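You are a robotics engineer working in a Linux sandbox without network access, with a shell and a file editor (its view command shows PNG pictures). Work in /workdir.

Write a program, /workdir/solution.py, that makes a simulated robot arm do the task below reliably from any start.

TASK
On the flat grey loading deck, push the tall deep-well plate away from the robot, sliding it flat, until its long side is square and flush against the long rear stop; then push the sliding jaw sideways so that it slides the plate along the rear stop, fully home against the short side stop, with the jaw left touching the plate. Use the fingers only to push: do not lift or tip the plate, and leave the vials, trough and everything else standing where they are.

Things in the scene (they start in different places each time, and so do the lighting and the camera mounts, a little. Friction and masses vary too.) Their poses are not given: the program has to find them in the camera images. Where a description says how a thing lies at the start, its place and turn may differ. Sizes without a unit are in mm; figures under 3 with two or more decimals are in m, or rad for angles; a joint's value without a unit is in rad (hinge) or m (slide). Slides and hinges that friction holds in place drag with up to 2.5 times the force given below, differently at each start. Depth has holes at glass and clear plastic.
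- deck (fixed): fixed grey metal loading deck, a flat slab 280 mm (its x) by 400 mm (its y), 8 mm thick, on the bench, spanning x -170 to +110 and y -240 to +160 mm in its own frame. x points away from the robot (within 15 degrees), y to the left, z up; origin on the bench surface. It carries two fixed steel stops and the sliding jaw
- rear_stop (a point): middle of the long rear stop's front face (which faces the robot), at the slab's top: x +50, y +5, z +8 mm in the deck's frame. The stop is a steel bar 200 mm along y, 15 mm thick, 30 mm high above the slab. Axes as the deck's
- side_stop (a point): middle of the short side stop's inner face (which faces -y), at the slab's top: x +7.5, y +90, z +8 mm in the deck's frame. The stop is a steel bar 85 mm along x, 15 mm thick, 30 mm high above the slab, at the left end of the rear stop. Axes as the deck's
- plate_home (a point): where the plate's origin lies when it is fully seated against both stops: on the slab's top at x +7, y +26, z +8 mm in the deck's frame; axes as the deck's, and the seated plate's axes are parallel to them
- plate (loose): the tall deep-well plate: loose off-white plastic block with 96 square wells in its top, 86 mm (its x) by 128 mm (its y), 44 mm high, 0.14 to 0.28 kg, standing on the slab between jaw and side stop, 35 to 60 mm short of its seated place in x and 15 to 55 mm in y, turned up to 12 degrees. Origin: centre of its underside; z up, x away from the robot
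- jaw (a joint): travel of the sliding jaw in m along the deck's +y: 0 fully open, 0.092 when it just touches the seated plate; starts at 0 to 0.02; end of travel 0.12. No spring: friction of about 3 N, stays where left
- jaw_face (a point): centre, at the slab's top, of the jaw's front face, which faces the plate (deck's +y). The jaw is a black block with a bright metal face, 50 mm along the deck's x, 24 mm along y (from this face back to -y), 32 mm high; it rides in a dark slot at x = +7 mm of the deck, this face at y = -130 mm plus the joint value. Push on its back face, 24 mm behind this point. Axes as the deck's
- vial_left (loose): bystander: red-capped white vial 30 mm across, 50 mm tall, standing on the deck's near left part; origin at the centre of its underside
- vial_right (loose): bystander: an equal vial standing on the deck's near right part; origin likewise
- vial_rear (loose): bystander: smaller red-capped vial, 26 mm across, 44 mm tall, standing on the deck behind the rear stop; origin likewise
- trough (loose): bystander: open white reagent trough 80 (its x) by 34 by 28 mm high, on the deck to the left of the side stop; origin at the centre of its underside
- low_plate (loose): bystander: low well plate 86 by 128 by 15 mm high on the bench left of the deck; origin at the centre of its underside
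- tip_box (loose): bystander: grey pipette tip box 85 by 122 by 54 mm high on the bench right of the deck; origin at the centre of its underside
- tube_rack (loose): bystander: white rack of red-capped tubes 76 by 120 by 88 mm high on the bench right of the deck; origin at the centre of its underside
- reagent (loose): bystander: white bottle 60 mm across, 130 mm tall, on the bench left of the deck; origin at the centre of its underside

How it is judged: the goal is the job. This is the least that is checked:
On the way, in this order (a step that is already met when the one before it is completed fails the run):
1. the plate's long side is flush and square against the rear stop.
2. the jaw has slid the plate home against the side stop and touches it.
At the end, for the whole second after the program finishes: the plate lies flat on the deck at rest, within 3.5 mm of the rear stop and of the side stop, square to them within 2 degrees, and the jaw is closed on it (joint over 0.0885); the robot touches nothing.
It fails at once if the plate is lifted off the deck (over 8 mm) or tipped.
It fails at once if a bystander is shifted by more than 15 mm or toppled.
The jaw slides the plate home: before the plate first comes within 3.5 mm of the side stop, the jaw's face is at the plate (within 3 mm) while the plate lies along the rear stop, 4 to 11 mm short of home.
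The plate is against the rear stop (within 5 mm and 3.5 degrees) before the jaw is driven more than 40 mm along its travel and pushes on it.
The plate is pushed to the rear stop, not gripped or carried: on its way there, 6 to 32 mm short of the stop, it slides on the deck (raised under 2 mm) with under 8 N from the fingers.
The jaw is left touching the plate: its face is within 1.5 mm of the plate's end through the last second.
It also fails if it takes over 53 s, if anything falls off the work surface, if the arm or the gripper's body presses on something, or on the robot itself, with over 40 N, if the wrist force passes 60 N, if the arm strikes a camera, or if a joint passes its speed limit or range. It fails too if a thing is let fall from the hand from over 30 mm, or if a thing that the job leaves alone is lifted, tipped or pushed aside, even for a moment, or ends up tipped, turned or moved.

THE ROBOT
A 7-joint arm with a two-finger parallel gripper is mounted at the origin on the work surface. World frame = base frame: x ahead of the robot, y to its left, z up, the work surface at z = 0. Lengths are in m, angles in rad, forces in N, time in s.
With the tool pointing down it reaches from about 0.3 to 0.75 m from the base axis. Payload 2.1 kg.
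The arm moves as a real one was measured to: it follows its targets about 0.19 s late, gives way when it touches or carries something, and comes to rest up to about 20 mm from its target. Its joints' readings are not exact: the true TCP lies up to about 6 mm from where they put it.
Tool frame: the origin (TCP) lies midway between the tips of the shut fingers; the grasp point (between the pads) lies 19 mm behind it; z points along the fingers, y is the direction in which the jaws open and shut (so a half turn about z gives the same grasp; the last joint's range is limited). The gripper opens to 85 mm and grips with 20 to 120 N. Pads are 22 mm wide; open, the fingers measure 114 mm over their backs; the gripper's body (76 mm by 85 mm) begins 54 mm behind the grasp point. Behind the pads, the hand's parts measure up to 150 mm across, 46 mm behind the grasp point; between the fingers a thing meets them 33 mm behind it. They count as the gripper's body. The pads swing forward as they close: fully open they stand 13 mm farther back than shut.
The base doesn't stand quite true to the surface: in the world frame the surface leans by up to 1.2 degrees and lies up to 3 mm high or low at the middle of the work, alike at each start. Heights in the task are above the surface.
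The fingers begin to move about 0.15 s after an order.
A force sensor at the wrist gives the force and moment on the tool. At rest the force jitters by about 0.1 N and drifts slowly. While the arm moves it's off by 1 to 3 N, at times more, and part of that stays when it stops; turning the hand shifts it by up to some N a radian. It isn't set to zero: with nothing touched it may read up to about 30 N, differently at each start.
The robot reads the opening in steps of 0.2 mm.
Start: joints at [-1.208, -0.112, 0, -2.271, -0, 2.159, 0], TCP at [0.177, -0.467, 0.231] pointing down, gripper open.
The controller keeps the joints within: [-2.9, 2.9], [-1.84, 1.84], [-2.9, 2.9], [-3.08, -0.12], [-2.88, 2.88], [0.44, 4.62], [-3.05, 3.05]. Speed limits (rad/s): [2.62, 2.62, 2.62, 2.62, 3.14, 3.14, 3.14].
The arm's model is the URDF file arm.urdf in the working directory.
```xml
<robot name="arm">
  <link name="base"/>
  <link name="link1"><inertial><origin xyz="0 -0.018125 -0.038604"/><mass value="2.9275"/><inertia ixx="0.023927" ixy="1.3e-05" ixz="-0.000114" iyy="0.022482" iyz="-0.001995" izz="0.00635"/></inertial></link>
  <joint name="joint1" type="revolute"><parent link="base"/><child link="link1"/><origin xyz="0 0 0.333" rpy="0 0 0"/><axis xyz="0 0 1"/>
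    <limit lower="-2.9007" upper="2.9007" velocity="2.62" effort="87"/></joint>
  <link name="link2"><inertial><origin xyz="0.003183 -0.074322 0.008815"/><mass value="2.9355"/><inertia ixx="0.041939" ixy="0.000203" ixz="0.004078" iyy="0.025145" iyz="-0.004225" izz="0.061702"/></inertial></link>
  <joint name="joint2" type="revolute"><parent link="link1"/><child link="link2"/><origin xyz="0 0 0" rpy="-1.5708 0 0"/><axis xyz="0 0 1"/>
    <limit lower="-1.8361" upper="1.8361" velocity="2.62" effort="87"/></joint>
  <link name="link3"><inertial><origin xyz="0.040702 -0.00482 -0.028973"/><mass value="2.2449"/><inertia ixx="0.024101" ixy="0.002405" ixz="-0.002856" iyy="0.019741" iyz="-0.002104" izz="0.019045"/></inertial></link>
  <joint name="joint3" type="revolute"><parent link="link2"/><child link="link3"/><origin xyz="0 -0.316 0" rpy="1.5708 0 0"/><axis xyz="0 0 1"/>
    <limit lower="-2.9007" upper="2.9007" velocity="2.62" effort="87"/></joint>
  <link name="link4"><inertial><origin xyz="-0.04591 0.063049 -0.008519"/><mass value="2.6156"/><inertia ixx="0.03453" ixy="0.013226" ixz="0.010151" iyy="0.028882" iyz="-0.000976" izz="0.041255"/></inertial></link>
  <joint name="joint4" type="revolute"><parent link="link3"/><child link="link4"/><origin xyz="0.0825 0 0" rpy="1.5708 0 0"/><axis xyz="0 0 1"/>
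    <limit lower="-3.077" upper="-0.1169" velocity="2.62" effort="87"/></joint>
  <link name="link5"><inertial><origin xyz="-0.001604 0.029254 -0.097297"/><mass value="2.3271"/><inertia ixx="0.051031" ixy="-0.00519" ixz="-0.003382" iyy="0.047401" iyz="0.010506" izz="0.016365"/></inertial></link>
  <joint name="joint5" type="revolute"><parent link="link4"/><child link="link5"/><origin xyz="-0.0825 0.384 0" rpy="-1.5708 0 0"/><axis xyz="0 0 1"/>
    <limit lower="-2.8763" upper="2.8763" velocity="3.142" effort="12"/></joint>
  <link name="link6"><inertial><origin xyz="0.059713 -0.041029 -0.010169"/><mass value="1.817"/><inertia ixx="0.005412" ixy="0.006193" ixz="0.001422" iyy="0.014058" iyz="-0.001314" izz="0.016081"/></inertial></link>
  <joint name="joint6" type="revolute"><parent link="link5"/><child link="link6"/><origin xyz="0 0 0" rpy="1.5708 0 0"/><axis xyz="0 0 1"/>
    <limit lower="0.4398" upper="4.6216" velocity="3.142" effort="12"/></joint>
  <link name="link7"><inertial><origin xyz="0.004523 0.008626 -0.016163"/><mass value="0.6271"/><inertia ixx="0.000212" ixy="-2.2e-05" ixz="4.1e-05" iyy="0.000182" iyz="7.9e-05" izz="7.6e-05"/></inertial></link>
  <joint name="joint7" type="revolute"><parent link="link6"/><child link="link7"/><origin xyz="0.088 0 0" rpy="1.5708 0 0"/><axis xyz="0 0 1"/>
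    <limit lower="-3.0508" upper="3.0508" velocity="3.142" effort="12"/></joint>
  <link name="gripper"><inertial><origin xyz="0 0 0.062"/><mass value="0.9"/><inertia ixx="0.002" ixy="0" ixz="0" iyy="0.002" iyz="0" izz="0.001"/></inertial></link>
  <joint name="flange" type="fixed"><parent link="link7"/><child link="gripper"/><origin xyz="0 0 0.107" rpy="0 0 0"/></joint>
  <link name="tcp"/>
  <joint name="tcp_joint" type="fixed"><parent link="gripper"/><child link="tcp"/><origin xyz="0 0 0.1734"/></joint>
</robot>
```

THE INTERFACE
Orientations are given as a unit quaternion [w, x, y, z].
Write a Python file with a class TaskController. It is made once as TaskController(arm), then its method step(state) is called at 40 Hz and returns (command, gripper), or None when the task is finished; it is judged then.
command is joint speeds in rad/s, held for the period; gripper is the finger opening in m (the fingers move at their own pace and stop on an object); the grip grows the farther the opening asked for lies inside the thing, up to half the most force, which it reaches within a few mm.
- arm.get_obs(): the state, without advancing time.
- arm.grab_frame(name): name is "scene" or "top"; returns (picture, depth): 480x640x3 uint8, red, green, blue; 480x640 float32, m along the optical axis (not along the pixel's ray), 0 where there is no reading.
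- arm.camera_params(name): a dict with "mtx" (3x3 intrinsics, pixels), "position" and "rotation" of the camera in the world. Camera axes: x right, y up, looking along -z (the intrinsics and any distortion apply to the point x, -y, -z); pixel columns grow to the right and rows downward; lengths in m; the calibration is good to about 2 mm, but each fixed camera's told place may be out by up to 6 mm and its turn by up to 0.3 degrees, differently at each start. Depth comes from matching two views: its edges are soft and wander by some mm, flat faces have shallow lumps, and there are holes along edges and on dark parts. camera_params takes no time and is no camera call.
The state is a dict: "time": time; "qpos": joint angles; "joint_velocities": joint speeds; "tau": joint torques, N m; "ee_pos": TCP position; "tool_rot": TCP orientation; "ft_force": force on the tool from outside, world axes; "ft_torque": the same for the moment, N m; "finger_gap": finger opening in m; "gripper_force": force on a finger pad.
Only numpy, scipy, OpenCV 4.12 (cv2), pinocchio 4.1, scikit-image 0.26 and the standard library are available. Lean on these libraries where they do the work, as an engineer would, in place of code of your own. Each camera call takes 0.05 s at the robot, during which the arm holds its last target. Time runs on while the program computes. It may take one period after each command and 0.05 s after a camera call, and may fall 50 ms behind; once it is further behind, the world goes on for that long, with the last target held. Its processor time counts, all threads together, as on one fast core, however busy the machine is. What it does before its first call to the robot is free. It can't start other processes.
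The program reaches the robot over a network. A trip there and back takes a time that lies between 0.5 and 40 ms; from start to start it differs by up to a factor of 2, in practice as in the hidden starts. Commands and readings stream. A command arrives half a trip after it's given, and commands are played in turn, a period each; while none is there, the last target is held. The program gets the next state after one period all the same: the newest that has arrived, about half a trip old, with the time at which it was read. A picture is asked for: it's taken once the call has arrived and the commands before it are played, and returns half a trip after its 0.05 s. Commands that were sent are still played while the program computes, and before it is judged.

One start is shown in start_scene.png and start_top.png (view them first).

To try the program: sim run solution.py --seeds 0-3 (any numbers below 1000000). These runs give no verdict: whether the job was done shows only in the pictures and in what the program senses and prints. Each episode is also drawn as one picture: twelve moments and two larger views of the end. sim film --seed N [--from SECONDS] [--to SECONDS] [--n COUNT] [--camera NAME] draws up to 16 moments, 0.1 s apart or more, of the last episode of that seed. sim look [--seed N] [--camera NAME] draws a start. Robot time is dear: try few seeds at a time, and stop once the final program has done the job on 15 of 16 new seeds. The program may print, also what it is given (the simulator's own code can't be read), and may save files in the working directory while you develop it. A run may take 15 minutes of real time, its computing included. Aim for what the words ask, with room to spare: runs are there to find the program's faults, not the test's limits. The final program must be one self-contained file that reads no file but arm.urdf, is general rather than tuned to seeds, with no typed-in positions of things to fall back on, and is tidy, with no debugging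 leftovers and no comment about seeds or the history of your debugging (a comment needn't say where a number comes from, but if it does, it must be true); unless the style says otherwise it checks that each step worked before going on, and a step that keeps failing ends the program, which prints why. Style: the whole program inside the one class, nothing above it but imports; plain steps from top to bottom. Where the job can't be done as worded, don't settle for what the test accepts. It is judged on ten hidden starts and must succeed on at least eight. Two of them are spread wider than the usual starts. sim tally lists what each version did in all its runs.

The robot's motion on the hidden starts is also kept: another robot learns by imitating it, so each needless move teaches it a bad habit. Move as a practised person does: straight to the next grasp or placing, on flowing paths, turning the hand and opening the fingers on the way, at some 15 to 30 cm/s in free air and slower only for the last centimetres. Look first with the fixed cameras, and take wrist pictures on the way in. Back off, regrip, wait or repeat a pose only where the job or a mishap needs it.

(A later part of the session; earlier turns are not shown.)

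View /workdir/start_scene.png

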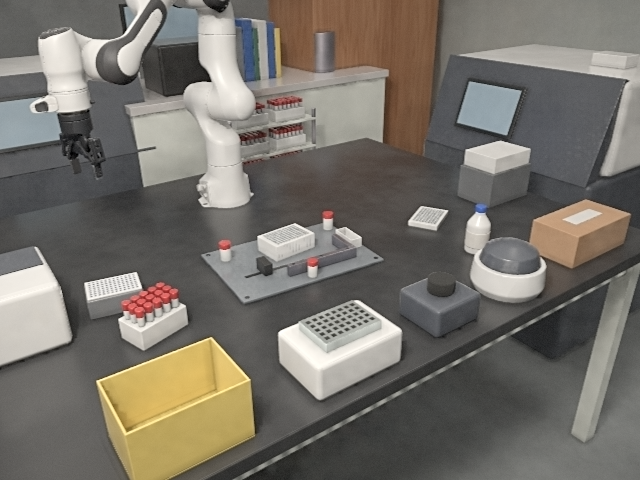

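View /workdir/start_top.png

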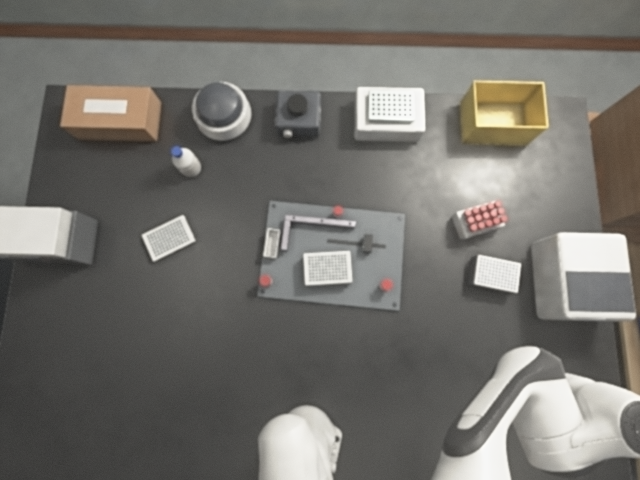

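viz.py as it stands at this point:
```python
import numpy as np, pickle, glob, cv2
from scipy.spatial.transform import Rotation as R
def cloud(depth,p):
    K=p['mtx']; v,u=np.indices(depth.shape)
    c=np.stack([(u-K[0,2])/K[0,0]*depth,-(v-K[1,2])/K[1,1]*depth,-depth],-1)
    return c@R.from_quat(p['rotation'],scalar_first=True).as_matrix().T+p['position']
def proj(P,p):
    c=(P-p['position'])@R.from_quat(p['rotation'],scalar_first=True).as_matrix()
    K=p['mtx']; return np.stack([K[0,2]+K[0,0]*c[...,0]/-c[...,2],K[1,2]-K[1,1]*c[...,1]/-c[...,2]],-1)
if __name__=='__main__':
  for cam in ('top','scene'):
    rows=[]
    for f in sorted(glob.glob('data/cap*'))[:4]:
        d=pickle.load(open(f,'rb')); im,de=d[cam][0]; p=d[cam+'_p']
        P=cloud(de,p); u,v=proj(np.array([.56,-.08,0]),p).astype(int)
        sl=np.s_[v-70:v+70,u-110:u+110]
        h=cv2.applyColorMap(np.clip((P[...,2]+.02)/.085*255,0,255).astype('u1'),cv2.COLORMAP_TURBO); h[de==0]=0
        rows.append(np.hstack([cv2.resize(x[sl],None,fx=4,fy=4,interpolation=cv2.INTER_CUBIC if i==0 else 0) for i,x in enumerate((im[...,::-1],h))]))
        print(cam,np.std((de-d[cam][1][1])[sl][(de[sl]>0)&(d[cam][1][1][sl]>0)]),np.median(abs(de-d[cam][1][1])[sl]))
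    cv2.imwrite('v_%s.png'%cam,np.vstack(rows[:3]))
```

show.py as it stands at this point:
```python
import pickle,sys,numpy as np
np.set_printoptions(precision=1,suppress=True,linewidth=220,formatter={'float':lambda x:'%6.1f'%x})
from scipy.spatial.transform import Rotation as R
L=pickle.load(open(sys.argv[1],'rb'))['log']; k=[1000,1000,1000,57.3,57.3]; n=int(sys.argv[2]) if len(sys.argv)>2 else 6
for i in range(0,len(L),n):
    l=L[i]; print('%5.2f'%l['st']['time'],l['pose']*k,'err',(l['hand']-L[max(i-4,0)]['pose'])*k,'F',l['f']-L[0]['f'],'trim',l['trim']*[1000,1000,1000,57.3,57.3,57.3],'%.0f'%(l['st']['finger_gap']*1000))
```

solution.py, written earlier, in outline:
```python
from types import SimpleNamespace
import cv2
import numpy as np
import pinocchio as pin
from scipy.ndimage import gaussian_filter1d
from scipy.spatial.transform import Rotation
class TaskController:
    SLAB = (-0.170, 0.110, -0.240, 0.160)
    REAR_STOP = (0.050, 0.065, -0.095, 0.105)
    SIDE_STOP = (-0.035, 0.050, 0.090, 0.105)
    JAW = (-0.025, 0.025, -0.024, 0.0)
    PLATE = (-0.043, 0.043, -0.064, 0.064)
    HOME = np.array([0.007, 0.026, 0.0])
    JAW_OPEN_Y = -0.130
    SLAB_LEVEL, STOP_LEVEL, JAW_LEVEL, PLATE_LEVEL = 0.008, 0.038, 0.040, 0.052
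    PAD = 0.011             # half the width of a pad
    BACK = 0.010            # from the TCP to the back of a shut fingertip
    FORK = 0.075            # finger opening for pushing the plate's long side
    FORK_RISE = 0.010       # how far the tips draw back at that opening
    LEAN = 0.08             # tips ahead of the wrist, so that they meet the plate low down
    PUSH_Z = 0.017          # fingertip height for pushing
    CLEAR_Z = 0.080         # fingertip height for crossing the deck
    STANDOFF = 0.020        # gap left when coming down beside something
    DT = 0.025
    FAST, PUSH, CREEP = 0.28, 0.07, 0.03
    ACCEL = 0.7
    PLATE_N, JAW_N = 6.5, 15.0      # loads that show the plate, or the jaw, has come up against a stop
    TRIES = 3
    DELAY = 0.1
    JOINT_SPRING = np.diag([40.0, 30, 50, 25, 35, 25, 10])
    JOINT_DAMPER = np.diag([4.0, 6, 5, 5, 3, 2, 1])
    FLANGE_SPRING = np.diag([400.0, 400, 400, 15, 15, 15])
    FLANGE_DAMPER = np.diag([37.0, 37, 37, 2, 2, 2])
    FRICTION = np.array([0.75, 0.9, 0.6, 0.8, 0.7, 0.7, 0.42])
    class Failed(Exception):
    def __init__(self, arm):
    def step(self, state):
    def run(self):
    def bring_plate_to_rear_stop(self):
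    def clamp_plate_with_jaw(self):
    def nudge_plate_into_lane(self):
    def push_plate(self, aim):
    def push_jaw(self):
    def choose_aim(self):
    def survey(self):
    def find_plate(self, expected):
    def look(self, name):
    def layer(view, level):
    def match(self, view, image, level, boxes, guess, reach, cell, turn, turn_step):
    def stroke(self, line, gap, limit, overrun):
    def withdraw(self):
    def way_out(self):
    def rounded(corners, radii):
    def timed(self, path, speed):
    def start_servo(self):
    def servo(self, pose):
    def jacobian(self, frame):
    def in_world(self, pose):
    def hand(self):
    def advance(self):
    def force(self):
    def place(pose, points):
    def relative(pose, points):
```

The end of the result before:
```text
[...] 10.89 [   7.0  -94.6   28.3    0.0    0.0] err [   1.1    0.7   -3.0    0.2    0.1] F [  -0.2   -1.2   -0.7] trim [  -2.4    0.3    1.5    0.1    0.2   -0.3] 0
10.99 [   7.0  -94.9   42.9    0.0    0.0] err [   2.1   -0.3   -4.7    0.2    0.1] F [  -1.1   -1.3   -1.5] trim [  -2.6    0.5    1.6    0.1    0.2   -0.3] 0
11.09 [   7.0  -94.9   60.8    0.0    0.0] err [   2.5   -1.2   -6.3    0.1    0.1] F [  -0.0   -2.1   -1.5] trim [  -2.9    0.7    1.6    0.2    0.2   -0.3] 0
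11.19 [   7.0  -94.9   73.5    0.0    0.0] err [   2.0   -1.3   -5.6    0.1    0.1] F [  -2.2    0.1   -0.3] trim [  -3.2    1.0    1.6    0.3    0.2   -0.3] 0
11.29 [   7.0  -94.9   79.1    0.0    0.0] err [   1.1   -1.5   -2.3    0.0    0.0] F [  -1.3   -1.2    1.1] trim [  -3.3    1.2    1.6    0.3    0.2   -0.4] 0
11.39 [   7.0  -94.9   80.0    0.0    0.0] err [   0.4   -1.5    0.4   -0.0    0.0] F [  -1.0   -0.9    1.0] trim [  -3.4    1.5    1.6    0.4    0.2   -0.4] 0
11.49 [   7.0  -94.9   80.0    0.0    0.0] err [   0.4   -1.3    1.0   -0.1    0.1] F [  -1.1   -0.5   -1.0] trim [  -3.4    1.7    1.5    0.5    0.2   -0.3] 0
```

```bash
cd /workdir; cat > fr.py <<'E'
import pickle,cv2,numpy as np,sys
from viz import *
rows=[]
for f in sys.argv[1:]:
    D=pickle.load(open(f,'rb')); fr=D['fr'][1:]; u,v=proj(np.array([D['deck'][0]-.03,D['deck'][1]-.02,.05]),fr[0][2]).astype(int)
    r=[cv2.resize(x[1][0][v-60:v+50,u-75:u+75,::-1],None,fx=3.2,fy=3.2,interpolation=cv2.INTER_CUBIC) for x in fr[:4]]
    rows.append(np.hstack(r+[r[0]*0]*(4-len(r))))
cv2.imwrite('v.png',np.vstack(rows))
E
python fr.py data/run_5963886241.pkl data/run_5995357922.pkl; python show.py data/run_5995357922.pkl 4 | sed -n 20,100p | cut -c1-125
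```

View /workdir/v.png

```text
 2.12 [ -80.6 -188.0   96.0   -1.9   -0.0] err [   0.7    0.5    0.9    0.2    0.0] F [   1.0   -1.0    1.5] trim [  -0.5    
 2.22 [ -75.8 -185.2   83.6   -0.9   -0.0] err [   0.7    0.6    1.1    0.2    0.0] F [  -0.1   -0.1    0.7] trim [  -0.7    
 2.32 [ -73.0 -183.6   69.6   -0.2   -0.0] err [   1.0    0.8    1.1    0.2    0.0] F [   1.2    0.5   -0.1] trim [  -0.8    
 2.42 [ -72.1 -183.0   54.4   -0.0   -0.0] err [   1.0    1.0    1.1    0.2    0.0] F [  -0.2   -1.1   -0.5] trim [  -1.0    
 2.52 [ -72.0 -183.0   39.9   -0.0   -0.0] err [   1.0    0.8    1.1    0.1    0.0] F [   0.6    0.3    0.6] trim [  -1.1    
 2.62 [ -72.0 -183.0   29.7    0.0    0.0] err [   1.2    0.6    0.3    0.1    0.1] F [  -0.0    0.3    0.4] trim [  -1.3    
 2.72 [ -72.0 -182.4   22.5    0.0    0.0] err [   1.1    0.7   -1.2    0.1    0.1] F [  -0.8    0.3   -1.0] trim [  -1.5    
 2.82 [ -72.0 -178.4   17.9    0.0    0.0] err [   0.7    0.4   -1.4    0.1    0.0] F [  -0.0   -0.4   -0.8] trim [  -1.5    
 2.92 [ -72.0 -171.6   17.0    0.0    0.0] err [   0.7   -1.6   -1.6    0.1    0.0] F [  -0.5   -0.4   -0.7] trim [  -1.5    
 3.02 [ -72.0 -164.6   17.0    0.0    0.0] err [   1.3   -2.2   -2.1    0.1    0.0] F [   0.3   -0.2    0.1] trim [  -1.5    
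 3.12 [ -72.0 -157.6   17.0    0.0    0.0] err [   2.1   -2.0   -2.2    0.0    0.0] F [  -0.1    0.4    1.0] trim [  -1.5    
 3.22 [ -72.0 -150.6   17.0    0.0    0.0] err [   2.5   -1.9   -2.2    0.0    0.1] F [  -0.7   -1.6    0.6] trim [  -1.5    
 3.32 [ -72.0 -143.6   17.0    0.0    0.0] err [   2.6   -1.9   -2.2    0.0    0.1] F [   0.3   -0.5    1.0] trim [  -1.5    
 3.42 [ -72.0 -136.6   17.0    0.0    0.0] err [   2.5   -2.0   -2.2    0.0    0.0] F [   0.5    1.0    0.6] trim [  -1.5    
 3.52 [ -72.0 -129.6   17.0    0.0    0.0] err [   2.5   -2.0   -2.2    0.0    0.0] F [   0.1   -0.8   -0.5] trim [  -1.5    
 3.62 [ -72.0 -122.6   17.0    0.0    0.0] err [   2.4   -2.0   -2.2    0.0    0.0] F [  -0.1   -0.5    1.0] trim [  -1.5    
 3.72 [ -72.0 -115.7   17.0    0.0    0.0] err [   2.4   -1.9   -2.2    0.0    0.0] F [   0.2   -1.3    0.6] trim [  -1.5    
 3.82 [ -72.0 -109.4   17.0    0.0    0.0] err [   2.4   -1.8   -2.3    0.0    0.0] F [  -0.4   -1.1   -0.3] trim [  -1.5    
 3.92 [ -72.0 -104.6   17.0    0.0    0.0] err [   2.3   -1.4   -2.3    0.0    0.0] F [   0.2   -0.1    0.3] trim [  -1.5    
 4.02 [ -72.0 -100.9   17.0    0.0    0.0] err [   2.1   -1.0   -2.3    0.0   -0.0] F [   0.3   -0.8    0.4] trim [  -1.5    
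 4.12 [ -72.0  -98.1   17.0    0.0    0.0] err [   1.9   -0.8   -2.3    0.0   -0.1] F [  -0.3   -0.1   -0.4] trim [  -1.5    
 4.22 [ -72.0  -97.0   17.0    0.0    0.0] err [   1.7   -0.8   -2.3    0.0   -0.2] F [  -0.2   -0.7   -0.1] trim [  -1.5    
 4.32 [ -72.0  -97.0   17.0    0.0    0.0] err [   1.8   -0.7   -2.4    0.1   -0.2] F [   0.0   -0.4    0.2] trim [  -1.5    
 4.48 [ -72.0  -97.3   17.0    0.0    0.0] err [   1.8   -0.8   -2.4    0.1   -0.2] F [   0.1   -0.4    0.4] trim [  -1.5    
 4.58 [ -72.0 -101.0   17.0    0.0    0.0] err [   1.8   -0.4   -2.4    0.1   -0.2] F [  -0.2   -0.4    0.1] trim [  -1.5    
 4.68 [ -72.0 -109.3   18.4    0.0    0.0] err [   1.5    1.5   -2.2   -0.0   -0.1] F [  -0.3    0.7   -0.2] trim [  -1.5    
 4.78 [ -72.0 -114.7   24.3    0.0    0.0] err [   1.6    2.0   -2.2   -0.0    0.0] F [   0.8   -0.3    0.1] trim [  -1.5    
 4.88 [ -72.0 -115.7   36.4    0.0    0.0] err [   1.7   -0.5   -3.7    0.0    0.1] F [  -0.4   -0.5   -1.8] trim [  -1.6    
 4.98 [ -72.1 -115.7   52.8    0.0    0.0] err [   1.9   -1.7   -5.9   -0.0    0.1] F [  -0.3   -0.2   -0.5] trim [  -1.9    
 5.08 [ -73.2 -114.2   66.0    0.6    0.1] err [   1.8   -1.6   -6.4   -0.0    0.1] F [  -1.1   -0.7    0.2] trim [  -2.2    
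 5.18 [ -77.1 -109.3   74.8    2.5    0.4] err [   2.1   -2.2   -4.1   -0.3   -0.1] F [   1.7    0.5    1.7] trim [  -2.4    
 5.28 [ -83.9 -100.7   79.2    5.8    0.9] err [   3.0   -2.9   -2.4   -0.5   -0.2] F [  -0.3   -0.3   -0.2] trim [  -2.5    
 5.38 [ -94.0  -87.9   80.0   10.8    1.7] err [   3.2   -2.4   -1.7   -0.5   -0.3] F [  -0.7   -1.4    0.6] trim [  -2.5    
 5.48 [-106.8  -71.7   80.0   17.0    2.7] err [   3.6   -2.2   -2.1   -0.6   -0.3] F [  -1.6    0.3    0.6] trim [  -2.7    
 5.58 [-117.6  -57.9   79.6   22.4    3.5] err [   3.5   -1.8   -3.2   -0.4   -0.3] F [  -0.9   -0.4    1.2] trim [  -2.9    
 5.68 [-125.0  -48.6   76.1   26.0    4.1] err [   1.7   -0.1   -3.1    0.3   -0.1] F [  -1.3    1.7   -0.5] trim [  -3.1    
 5.78 [-129.4  -43.0   68.0   28.1    4.4] err [  -0.3    0.6   -1.0    0.7   -0.0] F [  -1.5   -0.2    0.4] trim [  -3.2    
 5.88 [-131.0  -41.0   55.6   28.9    4.6] err [  -1.8    0.5    1.2    0.7    0.0] F [  -1.1   -0.2    0.8] trim [  -3.0    
 5.98 [-131.1  -40.8   39.5   29.0    4.6] err [  -2.7    0.6    3.0    0.7    0.1] F [  -1.0    0.0    0.6] trim [  -2.6    
 6.08 [-131.1  -40.8   26.2   29.0    4.6] err [  -2.6    0.3    3.9    0.4    0.1] F [  -0.8   -0.8   -0.2] trim [  -2.2    
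 6.18 [-131.1  -40.8   17.2   29.0    4.6] err [   0.7   -0.9    5.8    0.2    0.4] F [  -0.8   -0.6    9.2] trim [  -2.0    
 6.28 [-129.9  -40.1   10.6   29.0    4.6] err [   5.4   -1.4   15.0    0.1    0.8] F [  -3.5    0.1   17.1] trim [  -2.0    
 6.38 [-125.3  -37.6    7.3   29.0    4.6] err [   6.4   -2.0   21.6    0.0    1.1] F [  -5.2    0.4   20.1] trim [  -2.0    
 6.48 [-119.2  -34.3    7.0   29.0    4.6] err [   6.0   -3.2   25.1    0.1    1.3] F [  -3.8   -1.3   15.4] trim [  -2.0    
 6.58 [-113.0  -31.6    7.0   28.2    4.6] err [   5.6   -4.2   25.4    0.0    1.4] F [  -3.8   -1.7   17.6] trim [  -2.0    
 6.68 [-107.2  -30.6    7.0   26.2    4.6] err [   5.8   -4.6   25.5    0.2    1.5] F [  -4.6   -1.0   18.0] trim [  -2.0    
 6.78 [-101.6  -30.2    7.0   23.8    4.6] err [   6.2   -4.5   25.5    0.2    1.5] F [  -3.3   -1.7   19.5] trim [  -2.0    
 6.88 [ -96.0  -29.7    7.0   21.3    4.6] err [   6.4   -4.3   25.5    0.1    1.6] F [  -3.3   -1.5   18.7] trim [  -2.0    
 6.98 [ -90.5  -29.3    7.0   18.9    4.6] err [   6.4   -4.0   25.5   -0.0    1.6] F [  -4.0   -1.1   17.7] trim [  -2.0    
 7.08 [ -84.9  -28.8    7.0   16.5    4.6] err [   6.4   -3.8   25.5   -0.0    1.6] F [  -3.5   -0.1   16.7] trim [  -2.0    
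 7.18 [ -79.4  -28.4    7.0   14.1    4.6] err [   6.2   -3.7   25.4   -0.1    1.6] F [  -4.2   -1.2   17.3] trim [  -2.0    
 7.28 [ -73.8  -27.9    7.0   11.7    4.6] err [   6.1   -3.7   25.4   -0.1    1.6] F [  -3.2   -0.8   16.7] trim [  -2.0    
 7.38 [ -68.2  -27.5    7.0    9.2    4.6] err [   6.1   -3.7   25.4   -0.1    1.7] F [  -3.6   -1.5   16.5] trim [  -2.0    
 7.48 [ -62.8  -27.1    7.0    6.9    4.6] err [   6.1   -3.7   25.4   -0.1    1.7] F [  -2.8   -2.1   16.3] trim [  -2.0    
 7.58 [ -58.2  -26.7    7.0    4.9    4.6] err [   6.2   -3.7   25.4   -0.1    1.7] F [  -3.5   -0.2   16.1] trim [  -2.0    
 7.68 [ -54.5  -26.4    7.0    3.3    4.6] err [   6.5   -3.7   25.4   -0.2    1.7] F [  -3.7   -0.9   15.5] trim [  -2.0    
 7.78 [ -51.5  -26.2    7.0    2.0    4.6] err [   6.7   -3.8   25.3   -0.2    1.8] F [  -3.5   -0.7   15.7] trim [  -2.0    
 7.88 [ -48.8  -25.9    7.0    1.0    4.6] err [   6.8   -4.0   25.3   -0.2    1.8] F [  -3.2   -1.4   16.2] trim [  -2.0    
 7.98 [ -46.0  -25.7    7.0    0.4    4.6] err [   6.7   -4.1   25.4   -0.3    1.8] F [  -3.1   -1.2   15.6] trim [  -2.0    
 8.08 [ -43.1  -25.5    7.0    0.1    4.6] err [   6.5   -4.3   25.3   -0.3    1.8] F [  -3.5   -0.8   16.3] trim [  -2.0    
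 8.18 [ -40.1  -25.2    7.0    0.0    4.6] err [   6.3   -4.3   25.3   -0.3    1.8] F [  -3.5   -1.1   15.4] trim [  -2.0    
 8.28 [ -37.1  -25.0    7.0    0.0    4.6] err [   6.3   -4.3   25.3   -0.3    1.8] F [  -2.5   -0.8   15.2] trim [  -2.0    
 8.38 [ -34.1  -24.8    7.0    0.0    4.6] err [   6.5   -4.3   25.3   -0.2    1.8] F [  -3.2   -1.0   15.3] trim [  -2.0    
 8.48 [ -31.1  -24.5    7.0    0.0    4.6] err [   6.7   -4.2   25.3   -0.2    1.9] F [  -3.0   -0.9   15.5] trim [  -2.0    
 8.58 [ -28.2  -24.3    7.0    0.0    4.6] err [   7.2   -4.1   25.3   -0.2    1.9] F [  -2.6   -1.6   15.4] trim [  -2.0    
 8.68 [ -25.2  -24.1    7.0    0.0    4.6] err [   7.4   -4.1   25.3   -0.3    1.9] F [  -3.3   -0.3   15.9] trim [  -2.0    
 8.78 [ -22.2  -23.8    7.0    0.0    4.6] err [   7.4   -4.0   25.3   -0.3    1.9] F [  -3.0   -0.0   15.5] trim [  -2.0    
 8.88 [ -19.2  -23.6    7.0    0.0    4.6] err [   7.3   -3.9   25.3   -0.3    1.9] F [  -2.8   -0.5   14.8] trim [  -2.0    
 8.98 [ -16.2  -23.3    7.0    0.0    4.6] err [   7.2   -3.9   25.3   -0.3    1.9] F [  -2.4   -1.6   14.8] trim [  -2.0    
 9.08 [ -13.4  -23.1    7.0    0.0    4.6] err [   7.0   -3.8   25.3   -0.3    1.9] F [  -2.7   -0.8   14.4] trim [  -2.0    
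 9.18 [ -12.2  -23.0    7.0    0.0    4.6] err [   6.2   -3.8   25.3   -0.2    1.7] F [  -4.8   -1.7   16.5] trim [  -2.0    
 9.28 [ -12.1  -23.0    7.0    0.0    4.6] err [   5.0   -3.9   25.3   -0.2    1.6] F [  -5.0   -1.8   16.0] trim [  -2.0    
 9.45 [ -12.4  -23.0    7.0    0.0    4.6] err [   4.9   -3.9   25.3   -0.2    1.6] F [  -4.8   -1.6   16.1] trim [  -2.0    
 9.55 [ -16.1  -23.3    7.0    0.0    4.6] err [   5.2   -3.9   25.2   -0.2    1.6] F [  -4.8   -1.8   16.4] trim [  -2.0    
 9.65 [ -24.2  -24.0    8.6    0.0    4.6] err [   8.6   -3.7   25.2   -0.2    1.8] F [   1.2   -0.1   14.2] trim [  -2.0    
 9.75 [ -29.2  -24.4   14.9    0.0    4.6] err [  14.3   -3.0   23.9   -0.3    2.3] F [   1.4   -0.8    9.8] trim [  -2.0    
 9.85 [ -30.0  -24.4   27.5    0.0    4.6] err [  12.6   -1.7   18.0   -0.3    2.1] F [  -0.1   -0.5    3.5] trim [  -2.0    
 9.95 [ -30.1  -24.5   45.6    0.0    4.6] err [   6.4   -0.0    6.8   -0.1    1.2] F [  -0.8    0.3   -0.9] trim [  -2.6    
10.05 [ -29.9  -25.2   61.2    0.0    4.6] err [   2.8    1.1   -2.7    0.0    0.5] F [   0.6   -0.2   -1.0] trim [  -3.1    
10.15 [ -28.7  -29.6   72.0    0.0    4.4] err [   0.7    2.1   -5.3    0.1    0.1] F [  -0.2   -0.5    0.7] trim [  -3.4   -
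10.25 [ -26.4  -38.8   78.2    0.0    4.1] err [  -0.4    2.7   -4.4   -0.0   -0.1] F [  -0.8   -0.1    0.1] trim [  -3.5
```

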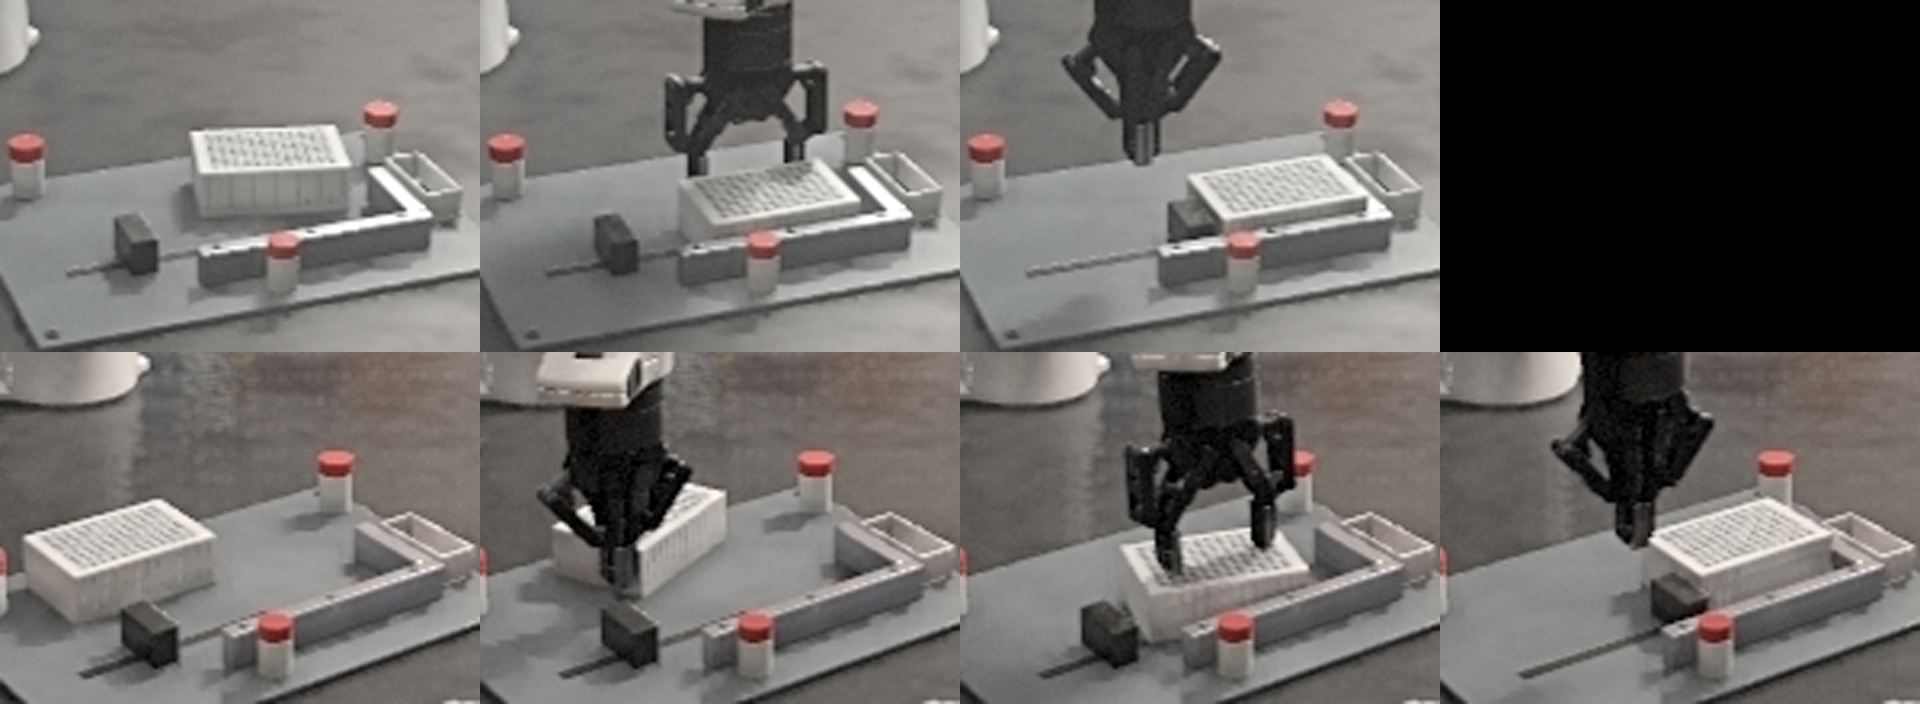

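```bash
cd /workdir; cat > tune.py <<'E'
import pickle,glob,numpy as np,cv2,io,contextlib,time
from solution import TaskController as T
np.set_printoptions(precision=1,suppress=True,linewidth=200,formatter={'float':lambda x:'%5.1f'%x})
sets=[]
for f in sorted(glob.glob('data/cap*')):
    d=pickle.load(open(f,'rb')); sets.append([(n,d[n][0],d[n+'_p']) for n in('top','scene','scene')])
for f in sorted(glob.glob('data/run*')): sets.append(pickle.load(open(f,'rb'))['fr'])
ims=[]; K=[1000,1000,57.3]
RING=[(-.043,.043,-.064,-.055),(-.043,.043,.055,.064),(-.043,-.036,-.055,.055),(.036,.043,-.055,.055)]
for fr in sets:
    it=iter(fr)
    class A:
        def grab_frame(s,n): s.c=next(it); return s.c[1]
        def camera_params(s,n): return s.c[2]
    c=T(A())
    with contextlib.redirect_stdout(io.StringIO()): c.survey()
    for k in range(len(fr)-2):
        v=c.look('scene'); dk=c.scene_deck; de=c.arm.c[1][1]
        g=(*c.place(dk,(-.04,-.02)),dk[2])
        lay=np.clip((v.height-.046)/.004,-1,1); lay[(v.height>.066)|(de==0)]=0
        lay=c.layer(v,.052)
        p0,s0=c.match(v,lay.astype('f4'),.052,[c.PLATE],g,.09,.004,40,4)
        lg=np.log(v.grey+20)
        rel=lambda p:np.r_[c.relative(dk,p[:2]),p[2]-dk[2]]*K
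        p1,s1=c.match(v,lg,.052,[c.PLATE],p0,.012,.001,8,.5)
        p2,s2=c.match(v,lg,.052,RING,p0,.012,.001,8,.5)
        print(c.plate*K,'depth',rel(p0)-rel(p2),'%.2f'%s0,'box',rel(p1)-rel(p2),'%.2f'%s1,'ring',rel(p2),'%.2f'%s2)
        lift=np.array([[1,0,0],[0,1,0],v.plane+[0,0,.052]]); H=v.project@(lift-np.outer(v.position,[0,0,1]))
        cs,sn=np.cos(p2[2]),np.sin(p2[2]); F=np.array([[cs,-sn,p2[0]],[sn,cs,p2[1]],[0,0,1]])@np.array([[0,-.001,.08],[-.001,0,.1],[0,0,1]])
        w=lambda x:cv2.warpPerspective(x,H@F,(200,160),flags=cv2.INTER_LINEAR|cv2.WARP_INVERSE_MAP)
        a=w(c.arm.c[1][0][...,::-1].copy()); b=cv2.applyColorMap(np.clip(w(v.height)/.08*255,0,255).astype('u1'),cv2.COLORMAP_TURBO)
        for x in(a,b):
            for u in(36,164):
                for y in (37,123): cv2.circle(x,(u,y),2,(0,255,0),-1)
        ims.append(np.hstack([a,b]))
ims+= [ims[0]*0]*(-len(ims)%4)
cv2.imwrite('v.png',np.vstack([np.hstack(ims[i:i+4]) for i in range(0,len(ims),4)]))
E
python tune.py
```

View /workdir/v.png

```text
[-61.2  -7.9  -3.0] depth [  8.8  -3.5  -1.0] 0.65 box [ -1.0   0.1   0.0] 0.41 ring [-60.2  -7.7  -3.0] 0.26
[-63.0 -12.9 -26.5] depth [  7.2  -3.5  -2.0] 0.66 box [  0.0   0.0   0.0] 0.36 ring [-63.2 -12.5 -26.0] 0.23
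[-54.3 -15.5   5.0] depth [ 10.8  -9.1   3.0] 0.67 box [  0.0   0.0   0.0] 0.29 ring [-54.2 -15.4   5.0] 0.20
[-72.6  16.4 -14.5] depth [ 11.2  -4.8  -2.0] 0.68 box [  0.0   0.0   0.0] 0.30 ring [-71.5  15.6 -14.0] 0.19
[-54.3 -24.4  -3.5] depth [  9.8  -3.6  -0.5] 0.65 box [  0.0   0.0   0.0] 0.34 ring [-54.3 -24.1  -3.5] 0.22
[-67.6 -21.0 -14.0] depth [ 10.8  -8.8  -3.0] 0.56 box [ -0.9  -5.6 -11.0] 0.16 ring [-61.1 -21.3  -9.0] 0.09
[-55.0 -11.3 -23.0] depth [  9.9  -7.4   2.5] 0.67 box [ -0.3  -0.8  -0.5] 0.24 ring [-53.7 -11.3 -22.5] 0.18
[-96.0 -20.3  18.0] depth [  1.9  -2.5   2.0] 0.60 box [  0.0   0.0   0.0] 0.37 ring [-96.2 -20.2  18.0] 0.25
[-47.8   0.9   8.5] depth [  6.5  -9.1  -1.0] 0.61 box [  0.0   0.0   0.0] 0.29 ring [-48.2   1.0   9.0] 0.20
[-59.1 -58.6 -21.5] depth [  7.6   0.2   5.5] 0.60 box [ -0.9   0.4   0.0] 0.35 ring [-58.6 -58.7 -21.5] 0.23
[-83.1 -13.0 -25.0] depth [  7.3  -5.6  -3.0] 0.59 box [  0.0   0.0   0.0] 0.38 ring [-83.1 -13.5 -25.0] 0.25
[-66.5  -2.8 -21.0] depth [  6.2  -3.4  -3.0] 0.63 box [  0.0   0.0   0.0] 0.39 ring [-66.5  -3.1 -21.0] 0.25
[-89.8 -43.1  14.5] depth [ 13.1  -2.8   5.5] 0.64 box [  0.9   0.1   0.5] 0.29 ring [-90.4 -43.5  14.5] 0.20
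[-25.1  -1.7  -8.0] depth [  7.4  -5.1   0.0] 0.64 box [  0.9  -0.2   0.5] 0.19 ring [-25.3  -1.9  -8.0] 0.15
[-72.6  16.4 -14.5] depth [ 12.0  -7.0   0.0] 0.62 box [  1.1   0.1  -0.5] 0.23 ring [  8.0  -1.0   0.0] 0.18
[-72.6  16.4 -14.5] depth [ 12.3  -4.3  -1.0] 0.58 box [  0.2  -1.0   0.0] 0.30 ring [-43.3  19.0  13.0] 0.20
[-72.6  16.4 -14.5] depth [  6.4  -5.7  -5.0] 0.58 box [  0.3  -0.9  -0.5] 0.31 ring [-43.0  18.5  13.0] 0.20
[-72.6  16.4 -14.5] depth [ 10.3  -4.9  -4.5] 0.58 box [  0.9   0.1   0.5] 0.31 ring [-42.9  18.2  12.5] 0.20
[-72.6  16.4 -14.5] depth [  8.0  -5.0   0.0] 0.59 box [  0.0   0.1  -0.5] 0.25 ring [  8.0   1.0   0.0] 0.18
[-72.6  16.4 -14.5] depth [  8.0  -2.0   0.0] 0.60 box [  1.0  -0.0   0.0] 0.31 ring [  8.0  26.0   0.0] 0.21
[-102.0 -89.0   0.0] depth [ 11.2  -0.3  -1.0] 0.28 box [  6.4 -11.4   0.0] 0.04 ring [-119.0 -54.3  25.0] 0.10
[-102.0 -89.0   0.0] depth [  7.1  -4.2  -7.5] 0.55 box [  0.3   1.0  -0.5] 0.19 ring [-11.0 -23.1 -16.5] 0.18
[-102.0 -89.0   0.0] depth [  9.1  -7.9  -0.5] 0.64 box [  0.0   0.0   0.0] 0.32 ring [-25.1  27.9   0.5] 0.21
```

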